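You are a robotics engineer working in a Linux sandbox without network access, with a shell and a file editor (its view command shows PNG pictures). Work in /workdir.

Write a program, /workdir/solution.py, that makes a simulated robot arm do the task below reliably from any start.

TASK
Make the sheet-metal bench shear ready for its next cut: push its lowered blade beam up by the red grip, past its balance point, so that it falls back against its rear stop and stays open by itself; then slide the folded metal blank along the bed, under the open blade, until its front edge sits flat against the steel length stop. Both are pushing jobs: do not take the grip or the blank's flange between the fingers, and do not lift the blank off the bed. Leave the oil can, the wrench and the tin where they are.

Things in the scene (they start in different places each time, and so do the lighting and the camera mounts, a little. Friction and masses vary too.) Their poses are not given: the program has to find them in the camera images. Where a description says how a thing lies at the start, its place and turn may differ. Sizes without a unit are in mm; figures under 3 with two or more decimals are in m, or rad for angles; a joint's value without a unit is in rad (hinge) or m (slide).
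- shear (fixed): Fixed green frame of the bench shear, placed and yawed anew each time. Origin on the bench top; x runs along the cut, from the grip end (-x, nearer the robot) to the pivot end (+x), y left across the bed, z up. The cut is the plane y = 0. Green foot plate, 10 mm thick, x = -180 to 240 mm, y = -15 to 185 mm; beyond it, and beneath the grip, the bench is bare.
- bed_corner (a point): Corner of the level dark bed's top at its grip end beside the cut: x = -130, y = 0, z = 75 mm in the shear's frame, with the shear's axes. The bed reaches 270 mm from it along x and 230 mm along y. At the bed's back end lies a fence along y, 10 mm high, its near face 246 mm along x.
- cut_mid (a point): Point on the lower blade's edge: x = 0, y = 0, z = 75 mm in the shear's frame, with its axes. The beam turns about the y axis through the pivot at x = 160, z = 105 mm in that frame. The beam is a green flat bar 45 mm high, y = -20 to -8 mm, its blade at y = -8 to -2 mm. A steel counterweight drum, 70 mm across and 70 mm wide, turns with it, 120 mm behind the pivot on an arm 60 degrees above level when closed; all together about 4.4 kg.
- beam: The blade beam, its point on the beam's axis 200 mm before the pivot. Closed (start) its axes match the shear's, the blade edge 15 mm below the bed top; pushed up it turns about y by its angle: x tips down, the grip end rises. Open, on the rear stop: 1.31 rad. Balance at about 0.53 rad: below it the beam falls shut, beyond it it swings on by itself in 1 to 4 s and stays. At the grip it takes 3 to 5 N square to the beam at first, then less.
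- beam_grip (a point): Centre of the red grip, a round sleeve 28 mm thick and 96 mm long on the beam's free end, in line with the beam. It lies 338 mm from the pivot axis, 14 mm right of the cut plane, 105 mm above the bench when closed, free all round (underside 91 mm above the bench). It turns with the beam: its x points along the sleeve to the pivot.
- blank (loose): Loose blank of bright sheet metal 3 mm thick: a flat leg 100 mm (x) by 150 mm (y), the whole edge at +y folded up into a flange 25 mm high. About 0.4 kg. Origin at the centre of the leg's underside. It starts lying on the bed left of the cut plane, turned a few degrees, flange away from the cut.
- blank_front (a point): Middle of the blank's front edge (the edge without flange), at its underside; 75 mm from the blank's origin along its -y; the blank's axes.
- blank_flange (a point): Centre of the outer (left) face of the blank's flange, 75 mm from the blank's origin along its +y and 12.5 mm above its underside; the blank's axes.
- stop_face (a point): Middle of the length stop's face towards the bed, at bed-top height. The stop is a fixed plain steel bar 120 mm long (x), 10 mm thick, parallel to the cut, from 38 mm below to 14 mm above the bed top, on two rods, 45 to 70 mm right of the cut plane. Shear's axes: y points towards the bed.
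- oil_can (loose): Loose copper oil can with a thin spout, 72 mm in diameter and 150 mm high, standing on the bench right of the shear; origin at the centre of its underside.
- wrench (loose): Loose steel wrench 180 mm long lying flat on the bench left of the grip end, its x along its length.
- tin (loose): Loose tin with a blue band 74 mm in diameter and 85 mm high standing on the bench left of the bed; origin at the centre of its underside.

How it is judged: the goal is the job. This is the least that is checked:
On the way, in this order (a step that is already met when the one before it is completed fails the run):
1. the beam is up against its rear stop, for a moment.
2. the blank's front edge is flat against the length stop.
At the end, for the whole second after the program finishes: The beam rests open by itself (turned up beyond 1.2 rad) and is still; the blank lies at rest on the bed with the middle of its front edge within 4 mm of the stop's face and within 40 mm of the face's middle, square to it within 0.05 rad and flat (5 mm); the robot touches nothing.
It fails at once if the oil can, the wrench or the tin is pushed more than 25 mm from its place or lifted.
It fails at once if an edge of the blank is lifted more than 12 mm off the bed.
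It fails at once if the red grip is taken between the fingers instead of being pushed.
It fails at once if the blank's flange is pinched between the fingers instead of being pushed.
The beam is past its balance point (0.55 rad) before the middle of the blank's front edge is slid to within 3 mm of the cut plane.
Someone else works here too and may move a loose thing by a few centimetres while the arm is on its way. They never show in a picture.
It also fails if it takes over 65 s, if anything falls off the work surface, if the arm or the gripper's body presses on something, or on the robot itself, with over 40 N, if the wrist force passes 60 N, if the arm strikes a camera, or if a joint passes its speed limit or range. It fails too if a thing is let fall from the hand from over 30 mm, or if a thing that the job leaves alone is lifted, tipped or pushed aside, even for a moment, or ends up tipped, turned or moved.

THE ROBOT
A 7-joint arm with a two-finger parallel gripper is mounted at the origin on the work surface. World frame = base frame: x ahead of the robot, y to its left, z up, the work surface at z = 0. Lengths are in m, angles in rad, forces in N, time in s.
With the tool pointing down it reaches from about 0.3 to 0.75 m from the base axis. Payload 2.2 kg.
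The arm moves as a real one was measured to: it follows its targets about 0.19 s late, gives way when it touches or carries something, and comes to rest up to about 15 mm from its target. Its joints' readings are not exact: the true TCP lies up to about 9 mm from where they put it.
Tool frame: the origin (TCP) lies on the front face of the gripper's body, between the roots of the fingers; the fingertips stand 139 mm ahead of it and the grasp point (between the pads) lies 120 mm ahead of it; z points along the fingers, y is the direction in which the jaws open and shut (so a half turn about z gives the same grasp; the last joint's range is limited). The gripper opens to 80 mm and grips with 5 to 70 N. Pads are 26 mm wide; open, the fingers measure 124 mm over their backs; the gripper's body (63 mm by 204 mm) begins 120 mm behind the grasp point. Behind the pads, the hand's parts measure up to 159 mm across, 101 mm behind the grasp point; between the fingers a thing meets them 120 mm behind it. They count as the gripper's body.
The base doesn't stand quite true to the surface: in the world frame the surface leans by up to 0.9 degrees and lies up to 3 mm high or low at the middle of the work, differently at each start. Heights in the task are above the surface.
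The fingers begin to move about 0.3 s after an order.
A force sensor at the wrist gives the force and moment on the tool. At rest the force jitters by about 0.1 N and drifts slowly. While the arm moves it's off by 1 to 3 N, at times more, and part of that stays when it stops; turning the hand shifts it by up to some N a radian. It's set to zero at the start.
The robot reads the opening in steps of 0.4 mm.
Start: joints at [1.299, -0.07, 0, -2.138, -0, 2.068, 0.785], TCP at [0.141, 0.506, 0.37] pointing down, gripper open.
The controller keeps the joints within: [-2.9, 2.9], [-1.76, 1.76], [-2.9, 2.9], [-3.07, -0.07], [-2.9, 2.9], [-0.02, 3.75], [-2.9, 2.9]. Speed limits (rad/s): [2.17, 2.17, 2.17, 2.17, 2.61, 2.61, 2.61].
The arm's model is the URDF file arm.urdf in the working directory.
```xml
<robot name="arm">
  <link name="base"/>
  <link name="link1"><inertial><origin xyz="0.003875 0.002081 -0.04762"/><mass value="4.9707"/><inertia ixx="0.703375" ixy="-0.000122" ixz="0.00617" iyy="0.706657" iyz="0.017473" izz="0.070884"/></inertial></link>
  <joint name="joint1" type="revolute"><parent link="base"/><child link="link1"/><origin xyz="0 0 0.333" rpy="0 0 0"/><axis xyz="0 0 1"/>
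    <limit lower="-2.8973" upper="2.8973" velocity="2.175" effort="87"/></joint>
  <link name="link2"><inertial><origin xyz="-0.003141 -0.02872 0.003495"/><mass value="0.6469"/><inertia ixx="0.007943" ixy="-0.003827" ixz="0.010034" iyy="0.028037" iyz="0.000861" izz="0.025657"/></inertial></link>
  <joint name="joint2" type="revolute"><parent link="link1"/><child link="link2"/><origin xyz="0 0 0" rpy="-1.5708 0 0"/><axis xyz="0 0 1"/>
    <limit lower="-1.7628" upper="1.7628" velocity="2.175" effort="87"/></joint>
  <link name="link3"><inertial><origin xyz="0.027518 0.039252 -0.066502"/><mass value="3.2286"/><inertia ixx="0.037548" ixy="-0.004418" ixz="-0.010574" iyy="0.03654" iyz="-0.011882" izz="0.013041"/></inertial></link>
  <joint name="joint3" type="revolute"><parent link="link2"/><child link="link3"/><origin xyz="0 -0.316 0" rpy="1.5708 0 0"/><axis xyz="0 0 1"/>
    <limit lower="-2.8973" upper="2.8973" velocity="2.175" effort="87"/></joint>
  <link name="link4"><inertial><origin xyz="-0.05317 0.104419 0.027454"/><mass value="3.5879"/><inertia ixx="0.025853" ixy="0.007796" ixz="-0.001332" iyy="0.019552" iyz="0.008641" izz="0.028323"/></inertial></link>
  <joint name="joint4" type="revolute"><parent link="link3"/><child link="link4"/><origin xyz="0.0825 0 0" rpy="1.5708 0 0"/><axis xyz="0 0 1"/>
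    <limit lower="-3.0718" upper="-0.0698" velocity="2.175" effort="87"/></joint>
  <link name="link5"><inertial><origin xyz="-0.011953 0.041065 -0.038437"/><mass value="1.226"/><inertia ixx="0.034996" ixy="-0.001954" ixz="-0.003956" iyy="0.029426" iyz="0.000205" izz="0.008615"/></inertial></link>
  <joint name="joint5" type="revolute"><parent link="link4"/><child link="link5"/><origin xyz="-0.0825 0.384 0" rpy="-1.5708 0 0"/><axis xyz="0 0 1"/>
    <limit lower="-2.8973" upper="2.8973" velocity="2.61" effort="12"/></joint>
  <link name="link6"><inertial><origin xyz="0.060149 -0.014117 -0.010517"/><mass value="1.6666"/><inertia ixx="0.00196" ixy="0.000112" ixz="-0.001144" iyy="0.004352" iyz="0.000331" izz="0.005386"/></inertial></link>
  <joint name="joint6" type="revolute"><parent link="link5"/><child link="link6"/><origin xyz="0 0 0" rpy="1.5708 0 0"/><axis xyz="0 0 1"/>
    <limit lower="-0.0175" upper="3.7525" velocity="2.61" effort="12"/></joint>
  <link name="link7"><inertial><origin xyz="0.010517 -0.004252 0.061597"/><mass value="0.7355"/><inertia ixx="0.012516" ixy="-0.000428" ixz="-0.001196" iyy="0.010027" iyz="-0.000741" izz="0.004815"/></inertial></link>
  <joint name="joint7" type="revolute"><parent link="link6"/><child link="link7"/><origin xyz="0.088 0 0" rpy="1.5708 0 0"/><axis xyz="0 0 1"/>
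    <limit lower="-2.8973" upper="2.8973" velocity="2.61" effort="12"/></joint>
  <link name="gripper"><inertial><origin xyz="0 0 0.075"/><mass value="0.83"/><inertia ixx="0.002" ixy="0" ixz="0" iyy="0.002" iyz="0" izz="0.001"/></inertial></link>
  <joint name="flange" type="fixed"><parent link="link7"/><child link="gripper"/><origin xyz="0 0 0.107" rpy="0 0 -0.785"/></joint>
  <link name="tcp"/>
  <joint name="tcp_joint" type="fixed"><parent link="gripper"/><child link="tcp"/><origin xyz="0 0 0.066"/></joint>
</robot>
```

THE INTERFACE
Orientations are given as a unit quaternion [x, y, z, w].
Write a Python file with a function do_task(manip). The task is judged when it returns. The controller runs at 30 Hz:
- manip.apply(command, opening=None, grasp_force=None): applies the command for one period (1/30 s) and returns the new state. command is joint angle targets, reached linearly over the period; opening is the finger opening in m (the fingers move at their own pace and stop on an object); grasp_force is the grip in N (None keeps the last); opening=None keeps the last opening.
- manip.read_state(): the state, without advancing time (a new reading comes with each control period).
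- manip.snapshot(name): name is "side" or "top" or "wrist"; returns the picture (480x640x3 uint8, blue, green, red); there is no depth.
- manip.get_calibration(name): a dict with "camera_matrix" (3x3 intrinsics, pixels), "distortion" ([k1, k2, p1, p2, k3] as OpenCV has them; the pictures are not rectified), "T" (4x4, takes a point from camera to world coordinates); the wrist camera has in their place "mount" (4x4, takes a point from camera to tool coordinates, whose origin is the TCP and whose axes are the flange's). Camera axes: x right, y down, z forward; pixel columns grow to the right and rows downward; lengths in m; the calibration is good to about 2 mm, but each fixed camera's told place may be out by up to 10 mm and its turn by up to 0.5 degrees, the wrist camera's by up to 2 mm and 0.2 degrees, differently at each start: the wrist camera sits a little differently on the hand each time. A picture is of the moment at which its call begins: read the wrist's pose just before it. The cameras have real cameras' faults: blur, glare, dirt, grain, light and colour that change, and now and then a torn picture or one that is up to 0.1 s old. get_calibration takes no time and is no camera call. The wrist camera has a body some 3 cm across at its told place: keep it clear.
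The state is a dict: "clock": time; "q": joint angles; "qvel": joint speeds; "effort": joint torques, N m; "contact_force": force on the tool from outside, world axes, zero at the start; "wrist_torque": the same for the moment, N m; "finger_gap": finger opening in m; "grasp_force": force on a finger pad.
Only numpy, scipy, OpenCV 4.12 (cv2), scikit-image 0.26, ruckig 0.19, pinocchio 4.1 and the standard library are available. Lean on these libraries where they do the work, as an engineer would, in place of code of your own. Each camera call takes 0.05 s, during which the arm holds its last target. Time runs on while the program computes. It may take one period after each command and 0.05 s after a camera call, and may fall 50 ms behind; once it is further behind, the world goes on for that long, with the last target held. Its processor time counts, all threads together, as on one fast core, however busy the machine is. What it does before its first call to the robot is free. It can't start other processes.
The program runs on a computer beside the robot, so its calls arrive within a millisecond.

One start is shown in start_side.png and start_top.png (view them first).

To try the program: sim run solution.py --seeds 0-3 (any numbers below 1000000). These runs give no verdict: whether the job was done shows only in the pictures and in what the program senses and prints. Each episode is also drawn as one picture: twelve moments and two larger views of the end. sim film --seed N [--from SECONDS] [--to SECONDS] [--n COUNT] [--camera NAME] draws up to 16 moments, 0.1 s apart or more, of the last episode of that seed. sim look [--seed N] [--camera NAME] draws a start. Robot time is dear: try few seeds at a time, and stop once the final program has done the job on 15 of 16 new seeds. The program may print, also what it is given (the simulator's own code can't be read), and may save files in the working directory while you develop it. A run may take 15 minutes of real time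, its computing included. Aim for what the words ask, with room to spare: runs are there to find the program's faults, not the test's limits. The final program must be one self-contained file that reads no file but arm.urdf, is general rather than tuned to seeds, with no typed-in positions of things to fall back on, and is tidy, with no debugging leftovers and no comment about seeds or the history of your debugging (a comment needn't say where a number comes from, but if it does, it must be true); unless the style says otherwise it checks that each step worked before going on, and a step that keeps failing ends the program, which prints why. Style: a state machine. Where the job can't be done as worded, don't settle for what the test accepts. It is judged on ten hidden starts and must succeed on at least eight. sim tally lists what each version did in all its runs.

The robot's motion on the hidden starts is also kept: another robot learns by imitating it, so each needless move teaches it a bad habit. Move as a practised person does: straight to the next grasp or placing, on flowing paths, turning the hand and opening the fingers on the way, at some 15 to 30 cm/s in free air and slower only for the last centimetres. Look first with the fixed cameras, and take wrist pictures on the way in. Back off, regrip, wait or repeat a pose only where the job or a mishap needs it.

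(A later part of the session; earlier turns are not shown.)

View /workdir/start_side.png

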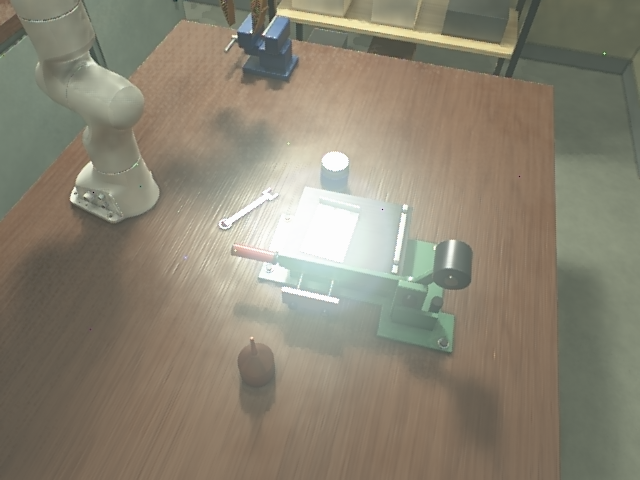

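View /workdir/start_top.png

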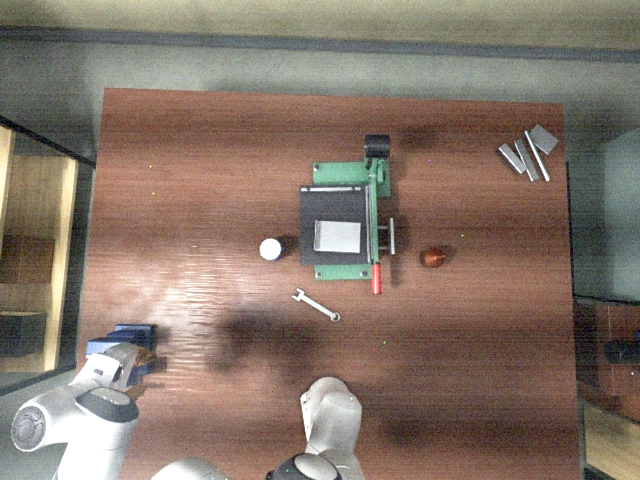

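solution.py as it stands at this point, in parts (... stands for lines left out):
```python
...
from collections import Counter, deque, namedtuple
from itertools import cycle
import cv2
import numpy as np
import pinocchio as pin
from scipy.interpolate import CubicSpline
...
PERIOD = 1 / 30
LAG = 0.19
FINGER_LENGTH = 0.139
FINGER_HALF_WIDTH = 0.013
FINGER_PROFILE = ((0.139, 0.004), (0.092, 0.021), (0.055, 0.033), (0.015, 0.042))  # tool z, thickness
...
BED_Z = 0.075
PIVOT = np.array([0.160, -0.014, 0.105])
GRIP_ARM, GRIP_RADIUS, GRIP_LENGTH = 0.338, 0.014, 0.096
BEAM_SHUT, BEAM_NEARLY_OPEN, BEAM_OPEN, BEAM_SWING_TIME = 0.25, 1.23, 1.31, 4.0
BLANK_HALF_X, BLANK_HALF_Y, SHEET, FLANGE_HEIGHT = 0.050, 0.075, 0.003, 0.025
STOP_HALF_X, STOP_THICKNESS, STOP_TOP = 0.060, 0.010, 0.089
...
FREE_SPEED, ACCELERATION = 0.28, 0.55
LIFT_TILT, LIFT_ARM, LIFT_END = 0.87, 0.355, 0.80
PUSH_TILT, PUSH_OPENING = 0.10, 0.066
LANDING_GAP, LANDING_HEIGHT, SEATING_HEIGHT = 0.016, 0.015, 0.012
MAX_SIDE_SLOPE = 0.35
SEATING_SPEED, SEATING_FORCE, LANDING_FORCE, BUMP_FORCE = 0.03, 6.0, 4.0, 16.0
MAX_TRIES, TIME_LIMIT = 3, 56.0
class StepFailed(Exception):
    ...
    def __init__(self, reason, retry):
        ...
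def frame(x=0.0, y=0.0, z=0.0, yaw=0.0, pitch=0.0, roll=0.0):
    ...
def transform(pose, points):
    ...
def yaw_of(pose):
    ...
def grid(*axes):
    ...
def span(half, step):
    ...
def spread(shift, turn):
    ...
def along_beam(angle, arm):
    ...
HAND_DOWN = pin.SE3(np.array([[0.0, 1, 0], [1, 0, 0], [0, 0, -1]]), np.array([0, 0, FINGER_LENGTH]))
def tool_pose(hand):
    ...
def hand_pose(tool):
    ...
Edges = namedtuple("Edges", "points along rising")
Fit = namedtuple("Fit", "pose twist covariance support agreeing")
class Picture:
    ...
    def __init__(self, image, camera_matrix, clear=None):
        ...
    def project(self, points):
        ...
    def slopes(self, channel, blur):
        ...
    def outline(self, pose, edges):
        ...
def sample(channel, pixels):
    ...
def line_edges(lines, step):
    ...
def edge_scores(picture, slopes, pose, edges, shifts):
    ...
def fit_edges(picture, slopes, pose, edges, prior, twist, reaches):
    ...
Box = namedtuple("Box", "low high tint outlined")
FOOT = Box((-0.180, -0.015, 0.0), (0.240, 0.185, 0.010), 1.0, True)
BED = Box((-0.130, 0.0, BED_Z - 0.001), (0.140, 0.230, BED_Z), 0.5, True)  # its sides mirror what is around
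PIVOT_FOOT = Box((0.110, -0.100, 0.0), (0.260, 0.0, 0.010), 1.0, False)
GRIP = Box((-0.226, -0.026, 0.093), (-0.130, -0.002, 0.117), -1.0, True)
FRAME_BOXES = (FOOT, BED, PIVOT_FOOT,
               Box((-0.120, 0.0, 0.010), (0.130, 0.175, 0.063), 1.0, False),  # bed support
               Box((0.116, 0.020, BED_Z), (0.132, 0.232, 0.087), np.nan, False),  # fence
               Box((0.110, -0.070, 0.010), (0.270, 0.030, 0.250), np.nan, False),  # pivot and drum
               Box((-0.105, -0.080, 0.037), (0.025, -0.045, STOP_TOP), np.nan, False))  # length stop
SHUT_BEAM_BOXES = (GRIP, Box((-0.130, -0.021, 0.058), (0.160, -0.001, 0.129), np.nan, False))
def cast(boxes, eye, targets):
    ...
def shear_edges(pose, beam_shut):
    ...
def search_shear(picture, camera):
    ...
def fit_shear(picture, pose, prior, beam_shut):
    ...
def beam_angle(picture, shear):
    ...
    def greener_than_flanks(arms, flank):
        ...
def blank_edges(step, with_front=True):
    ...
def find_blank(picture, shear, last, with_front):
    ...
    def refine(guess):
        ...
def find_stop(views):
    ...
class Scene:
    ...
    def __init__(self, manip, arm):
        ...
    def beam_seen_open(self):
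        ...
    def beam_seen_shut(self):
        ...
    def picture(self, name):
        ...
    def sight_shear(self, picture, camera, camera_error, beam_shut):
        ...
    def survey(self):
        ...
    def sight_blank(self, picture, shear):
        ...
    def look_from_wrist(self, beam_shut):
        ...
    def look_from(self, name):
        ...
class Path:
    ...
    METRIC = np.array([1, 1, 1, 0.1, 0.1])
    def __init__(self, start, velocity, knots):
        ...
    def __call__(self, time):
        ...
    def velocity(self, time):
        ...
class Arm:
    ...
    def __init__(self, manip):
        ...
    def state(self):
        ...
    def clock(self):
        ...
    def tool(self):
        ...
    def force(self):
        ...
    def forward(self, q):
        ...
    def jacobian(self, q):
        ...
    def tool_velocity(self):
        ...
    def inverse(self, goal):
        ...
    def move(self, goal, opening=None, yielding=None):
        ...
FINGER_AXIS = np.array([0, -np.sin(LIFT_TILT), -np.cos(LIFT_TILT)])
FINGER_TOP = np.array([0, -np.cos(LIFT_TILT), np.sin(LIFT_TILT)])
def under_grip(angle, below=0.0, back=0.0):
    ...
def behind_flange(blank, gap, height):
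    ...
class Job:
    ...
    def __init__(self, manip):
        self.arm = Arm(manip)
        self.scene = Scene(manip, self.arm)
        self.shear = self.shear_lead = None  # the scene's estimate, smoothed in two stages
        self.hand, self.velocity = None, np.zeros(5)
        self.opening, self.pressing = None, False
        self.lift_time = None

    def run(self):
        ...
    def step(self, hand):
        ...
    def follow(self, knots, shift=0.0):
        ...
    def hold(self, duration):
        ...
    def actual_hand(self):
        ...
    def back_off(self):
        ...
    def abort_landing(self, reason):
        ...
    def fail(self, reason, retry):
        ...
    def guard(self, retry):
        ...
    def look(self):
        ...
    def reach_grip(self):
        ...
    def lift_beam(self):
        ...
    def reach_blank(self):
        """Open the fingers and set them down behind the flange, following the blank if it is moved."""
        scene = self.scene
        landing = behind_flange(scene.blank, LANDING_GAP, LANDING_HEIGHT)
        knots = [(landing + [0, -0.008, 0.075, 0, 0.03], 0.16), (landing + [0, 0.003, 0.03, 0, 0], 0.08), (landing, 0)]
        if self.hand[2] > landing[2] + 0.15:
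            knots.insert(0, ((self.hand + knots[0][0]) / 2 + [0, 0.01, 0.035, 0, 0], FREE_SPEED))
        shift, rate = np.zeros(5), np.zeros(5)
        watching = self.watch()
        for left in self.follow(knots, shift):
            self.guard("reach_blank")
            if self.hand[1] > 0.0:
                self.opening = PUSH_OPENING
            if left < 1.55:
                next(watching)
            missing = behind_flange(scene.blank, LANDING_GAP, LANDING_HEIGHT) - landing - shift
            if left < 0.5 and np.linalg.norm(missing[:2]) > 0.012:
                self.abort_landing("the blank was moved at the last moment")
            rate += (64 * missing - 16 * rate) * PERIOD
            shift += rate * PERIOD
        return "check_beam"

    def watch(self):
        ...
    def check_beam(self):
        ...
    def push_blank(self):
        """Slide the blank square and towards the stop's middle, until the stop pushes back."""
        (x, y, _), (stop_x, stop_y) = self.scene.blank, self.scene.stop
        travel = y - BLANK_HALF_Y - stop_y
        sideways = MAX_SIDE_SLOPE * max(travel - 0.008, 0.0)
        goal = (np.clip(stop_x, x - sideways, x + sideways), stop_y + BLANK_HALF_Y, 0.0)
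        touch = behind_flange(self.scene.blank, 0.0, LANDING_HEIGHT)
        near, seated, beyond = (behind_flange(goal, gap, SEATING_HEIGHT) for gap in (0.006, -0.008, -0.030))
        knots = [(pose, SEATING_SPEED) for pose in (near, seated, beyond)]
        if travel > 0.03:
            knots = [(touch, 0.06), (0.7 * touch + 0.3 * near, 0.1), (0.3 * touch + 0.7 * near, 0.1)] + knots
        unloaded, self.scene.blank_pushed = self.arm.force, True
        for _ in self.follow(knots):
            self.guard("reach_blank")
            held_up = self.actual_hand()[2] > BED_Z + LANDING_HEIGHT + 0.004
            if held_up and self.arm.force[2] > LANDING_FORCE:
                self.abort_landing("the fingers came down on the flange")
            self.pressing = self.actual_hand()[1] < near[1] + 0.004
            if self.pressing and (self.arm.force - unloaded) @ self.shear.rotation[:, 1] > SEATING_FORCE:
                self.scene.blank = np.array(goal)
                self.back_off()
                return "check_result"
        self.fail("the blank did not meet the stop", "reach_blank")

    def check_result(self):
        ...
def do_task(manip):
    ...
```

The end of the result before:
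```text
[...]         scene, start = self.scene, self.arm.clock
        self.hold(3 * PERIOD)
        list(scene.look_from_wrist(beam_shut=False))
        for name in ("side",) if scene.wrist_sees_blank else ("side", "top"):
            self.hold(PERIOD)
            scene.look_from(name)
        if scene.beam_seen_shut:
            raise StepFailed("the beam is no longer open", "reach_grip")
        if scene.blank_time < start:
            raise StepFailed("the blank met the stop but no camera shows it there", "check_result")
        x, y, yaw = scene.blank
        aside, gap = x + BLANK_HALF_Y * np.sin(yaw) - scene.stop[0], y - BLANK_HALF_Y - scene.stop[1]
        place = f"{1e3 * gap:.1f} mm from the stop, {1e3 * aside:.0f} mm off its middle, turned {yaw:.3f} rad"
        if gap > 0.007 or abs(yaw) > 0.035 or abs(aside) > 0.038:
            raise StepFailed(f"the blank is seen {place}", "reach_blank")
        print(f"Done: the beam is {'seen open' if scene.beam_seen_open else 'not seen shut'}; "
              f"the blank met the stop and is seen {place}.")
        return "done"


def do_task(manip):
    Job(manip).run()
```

```bash
cd /workdir; python - <<'E'
s=open('solution.py').read()
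def rep(a,b):
    global s
    assert s.count(a)==1,a
    s=s.replace(a,b)
rep("        self.lift_time = None\n","        self.lift_time = None\n        self.unloaded = np.zeros(3)  # the force reading in free air, just before landing\n")
rep('''            if left < 1.55:
''','''            if left > 0.35:
                self.unloaded = self.arm.force
            if left < 1.55:
''')
rep("unloaded, self.scene.blank_pushed = self.arm.force, True","self.scene.blank_pushed = True")
a=s.index("            held_up = ");b=s.index("                self.scene.blank = np.array(goal)")
s=s[:a]+'''            hand, force = self.actual_hand(), (self.arm.force - self.unloaded) @ self.shear.rotation
            if hand[2] > BED_Z + LANDING_HEIGHT + 0.004 and force[2] > LANDING_FORCE:
                self.abort_landing("the fingers came down on the flange")
            self.pressing = hand[1] < near[1] + 0.004
            stalled = np.linalg.norm(self.arm.tool_velocity()[:3]) < SEATING_SPEED / 2
            if self.pressing and stalled and force[1] > SEATING_FORCE:
'''+s[b:]
open('solution.py','w').write(s)
E
sim run solution.py --seeds 100-107
```

```text
seed 100: ran (12.55 s)
  peaks (forces smoothed over 0.04 s; joint_speed as a share of its limit): {'wrist_N': 6.89, 'joint_speed': 0.33}
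  printed:
    Done: the beam is seen open; the blank met the stop and is seen -0.1 mm from the stop, -5 mm off its middle, turned -0.005 rad.
seed 101: ran (12.22 s)
  peaks (forces smoothed over 0.04 s; joint_speed as a share of its limit): {'wrist_N': 7.19, 'joint_speed': 0.35}
  printed:
    Done: the beam is seen open; the blank met the stop and is seen 0.9 mm from the stop, -3 mm off its middle, turned -0.007 rad.
seed 102: ran (12.75 s)
  peaks (forces smoothed over 0.04 s; joint_speed as a share of its limit): {'wrist_N': 7.93, 'joint_speed': 0.3}
  printed:
    Done: the beam is seen open; the blank met the stop and is seen 1.3 mm from the stop, -3 mm off its middle, turned -0.006 rad.
seed 103: ran (12.87 s, 0.05 s of it while the program computed)
  peaks (forces smoothed over 0.04 s; joint_speed as a share of its limit): {'wrist_N': 6.62, 'joint_speed': 0.31}
  printed:
    Done: the beam is seen open; the blank met the stop and is seen 2.1 mm from the stop, 5 mm off its middle, turned -0.002 rad.
seed 104: ran (12.72 s)
  peaks (forces smoothed over 0.04 s; joint_speed as a share of its limit): {'wrist_N': 7.84, 'joint_speed': 0.35}
  printed:
    Done: the beam is seen open; the blank met the stop and is seen 1.9 mm from the stop, -5 mm off its middle, turned -0.005 rad.
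seed 105: ran (11.93 s)
  peaks (forces smoothed over 0.04 s; joint_speed as a share of its limit): {'wrist_N': 7.66, 'joint_speed': 0.28}
  printed:
    Done: the beam is seen open; the blank met the stop and is seen 3.0 mm from the stop, -5 mm off its middle, turned -0.005 rad.
seed 106: ran (12.33 s)
  peaks (forces smoothed over 0.04 s; joint_speed as a share of its limit): {'wrist_N': 7.28, 'joint_speed': 0.28}
  printed:
    Done: the beam is seen open; the blank met the stop and is seen 2.4 mm from the stop, -4 mm off its middle, turned -0.003 rad.
seed 107: ran (12.72 s)
  peaks (forces smoothed over 0.04 s; joint_speed as a share of its limit): {'wrist_N': 8.64, 'joint_speed': 0.27}
  printed:
    Done: the beam is seen open; the blank met the stop and is seen 1.6 mm from the stop, -3 mm off its middle, turned -0.005 rad.
seed 100 drawn, picture: /workdir/pics/film_44_100.png
seed 101 drawn, picture: /workdir/pics/film_44_101.png
seed 102 drawn, picture: /workdir/pics/film_44_102.png
seed 103 drawn, picture: /workdir/pics/film_44_103.png
seed 104 drawn, picture: /workdir/pics/film_44_104.png
seed 105 drawn, picture: /workdir/pics/film_44_105.png
seed 106 drawn, picture: /workdir/pics/film_44_106.png
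seed 107 drawn, picture: /workdir/pics/film_44_107.png
8 run
```

```bash
cd /workdir; sim run solution.py --seeds 108-115 | grep -v drawn; python - <<'E'
import cv2,glob,numpy as np
o=[]
for s in range(100,116):
    im=cv2.imread(sorted(glob.glob('pics/film_*_%d.png'%s))[-1])
    o.append(cv2.putText(np.hstack([im[900:,180:440],cv2.resize(im[450:675,960:1200],(240,225))]),str(s),(5,25),0,.8,(0,255,255),2))
cv2.imwrite('z.png',np.vstack([np.hstack(o[i*4:i*4+4]) for i in range(4)]))
E
sim tally
```

View /workdir/z.png

```text
seed 108: ran (13.02 s)
  peaks (forces smoothed over 0.04 s; joint_speed as a share of its limit): {'wrist_N': 8.81, 'joint_speed': 0.32}
  printed:
    Done: the beam is seen open; the blank met the stop and is seen 2.7 mm from the stop, -3 mm off its middle, turned -0.006 rad.
seed 109: ran (12.55 s)
  peaks (forces smoothed over 0.04 s; joint_speed as a share of its limit): {'wrist_N': 8.08, 'joint_speed': 0.28}
  printed:
    Done: the beam is seen open; the blank met the stop and is seen 0.8 mm from the stop, -5 mm off its middle, turned -0.005 rad.
seed 110: ran (12.57 s)
  peaks (forces smoothed over 0.04 s; joint_speed as a share of its limit): {'wrist_N': 8.19, 'joint_speed': 0.3}
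  printed:
    Done: the beam is seen open; the blank met the stop and is seen 1.7 mm from the stop, -3 mm off its middle, turned -0.006 rad.
seed 111: ran (12.58 s)
  peaks (forces smoothed over 0.04 s; joint_speed as a share of its limit): {'wrist_N': 8.59, 'joint_speed': 0.29}
  printed:
    Done: the beam is seen open; the blank met the stop and is seen 1.4 mm from the stop, -1 mm off its middle, turned -0.006 rad.
seed 112: ran (12.32 s)
  peaks (forces smoothed over 0.04 s; joint_speed as a share of its limit): {'wrist_N': 6.69, 'joint_speed': 0.31}
  printed:
    Done: the beam is seen open; the blank met the stop and is seen 1.6 mm from the stop, -3 mm off its middle, turned -0.004 rad.
seed 113: ran (12.18 s)
  peaks (forces smoothed over 0.04 s; joint_speed as a share of its limit): {'wrist_N': 7.14, 'joint_speed': 0.26}
  printed:
    Done: the beam is seen open; the blank met the stop and is seen 2.9 mm from the stop, -4 mm off its middle, turned -0.003 rad.
seed 114: ran (12.5 s)
  peaks (forces smoothed over 0.04 s; joint_speed as a share of its limit): {'wrist_N': 8.09, 'joint_speed': 0.29}
  printed:
    Done: the beam is seen open; the blank met the stop and is seen 0.7 mm from the stop, -2 mm off its middle, turned -0.002 rad.
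seed 115: ran (12.95 s)
  peaks (forces smoothed over 0.04 s; joint_speed as a share of its limit): {'wrist_N': 7.35, 'joint_speed': 0.3}
  printed:
    Done: the beam is seen open; the blank met the stop and is seen 1.6 mm from the stop, 0 mm off its middle, turned -0.008 rad.
8 run
version 1, grab.py: 12 runs, on seeds 0-11; peak wrist force 0 N, highest fall 0 mm, largest shift of a thing to be left alone 0 mm
version 2, dev.py: 2 runs, on seeds 1,3; peak wrist force 6 N, highest fall 0 mm, largest shift of a thing to be left alone 0 mm
version 3, dev.py: 3 runs, on seeds 0-2; peak wrist force 8 N, highest fall 0 mm, largest shift of a thing to be left alone 0 mm
version 4, dev.py: 6 runs, on seeds 4-9; peak wrist force 8 N, highest fall 0 mm, largest shift of a thing to be left alone 0 mm
version 5, dev.py: 8 runs, on seeds 20-27; peak wrist force 9 N, highest fall 0 mm, largest shift of a thing to be left alone 0 mm
version 6, dev.py: 1 runs, on seeds 20; peak wrist force 8 N, highest fall 0 mm, largest shift of a thing to be left alone 0 mm
version 7, dev.py: 1 runs, on seeds 21; peak wrist force 15 N, highest fall 0 mm, largest shift of a thing to be left alone 0 mm
version 8, dev.py: 1 runs, on seeds 22; peak wrist force 8 N, highest fall 0 mm, largest shift of a thing to be left alone 0 mm
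version 9, dev.py: 1 runs, on seeds 21; peak wrist force 8 N, highest fall 0 mm, largest shift of a thing to be left alone 0 mm
version 10, dev.py: 1 runs, on seeds 21; peak wrist force 8 N, highest fall 0 mm, largest shift of a thing to be left alone 0 mm
version 11, solution.py as it stands: 16 runs, on seeds 100-115; peak wrist force 9 N, highest fall 0 mm, largest shift of a thing to be left alone 0 mm
```

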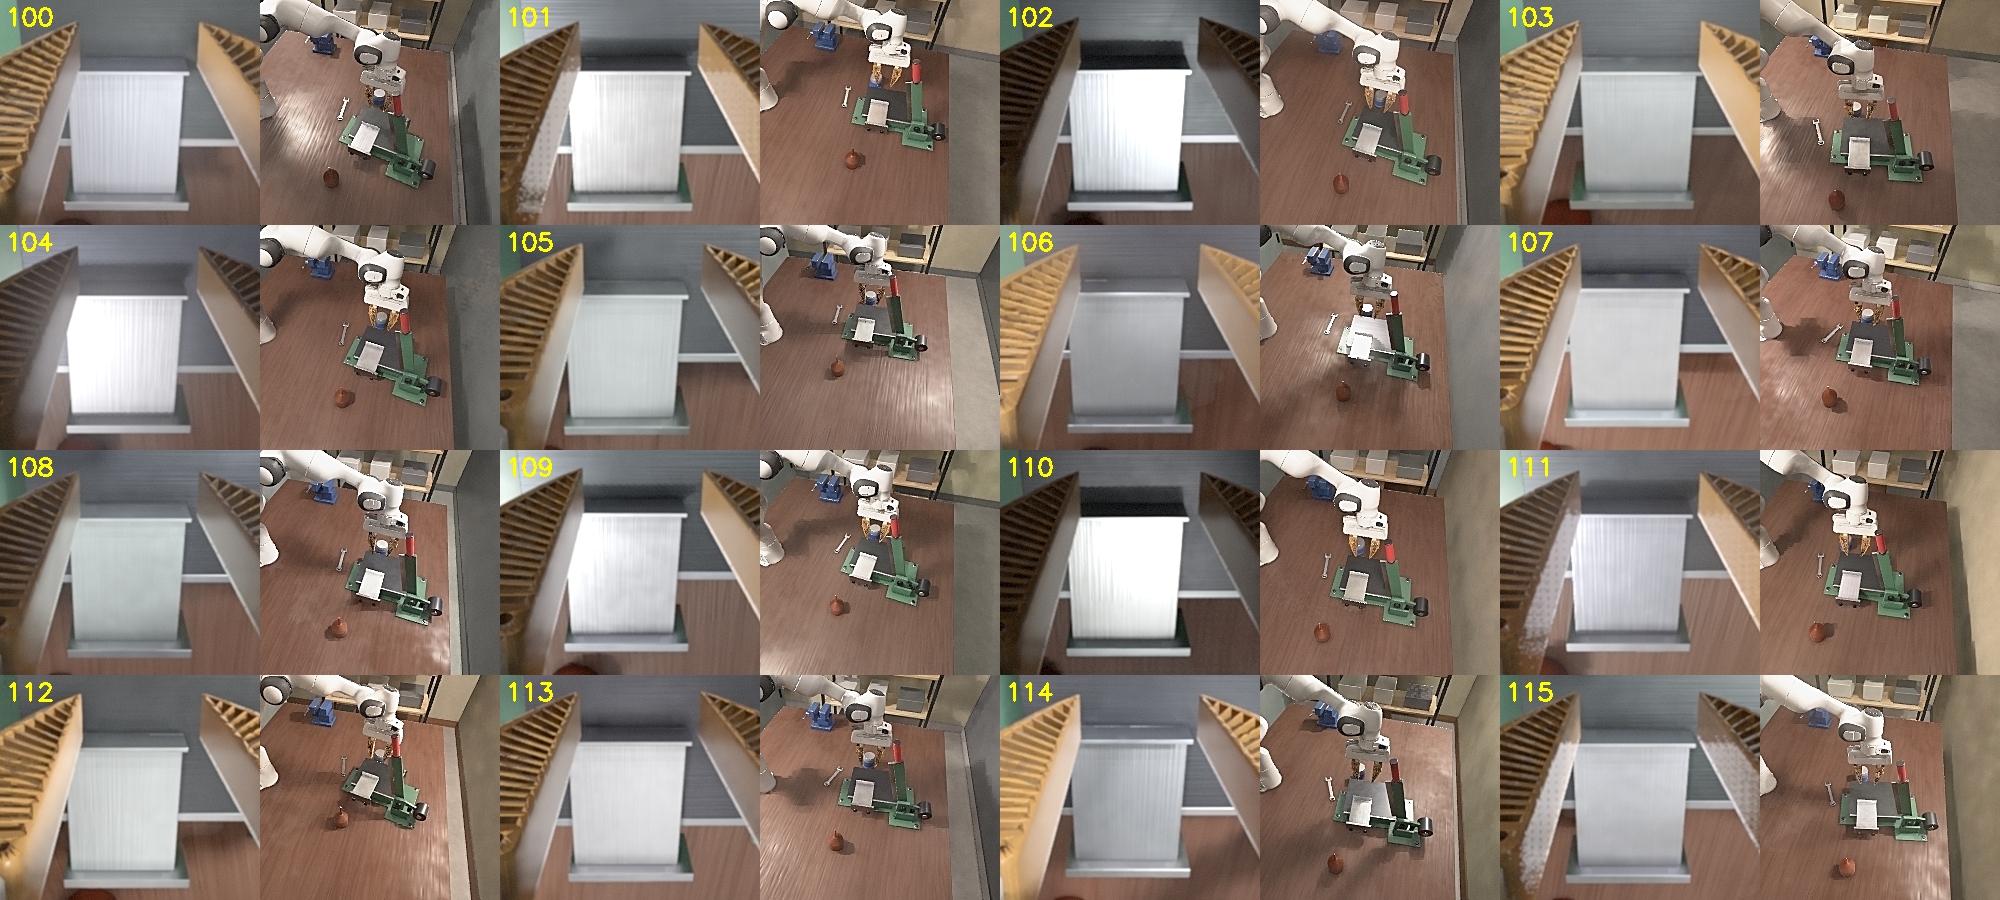

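```bash
cd /workdir; sim film --seed 103 --from 2.8 --to 11.5 --n 16 --camera side; cp $(ls -t pics/*.png | head -1) z.png; rm -rf __pycache__; grep -n -i -E "seed|debug|todo" solution.py; wc -l solution.py
```

View /workdir/z.png

```text
picture: /workdir/pics/part_0_103.png
799 solution.py
```

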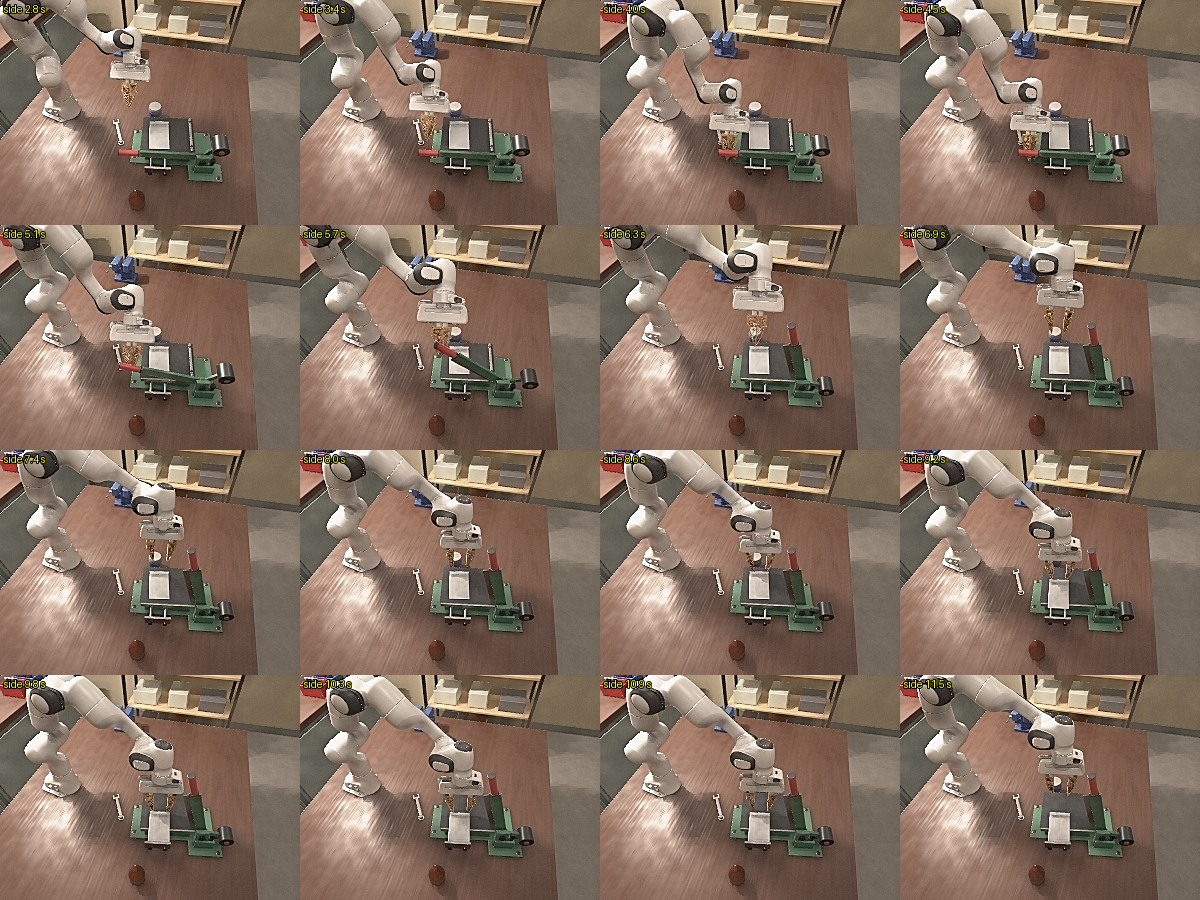

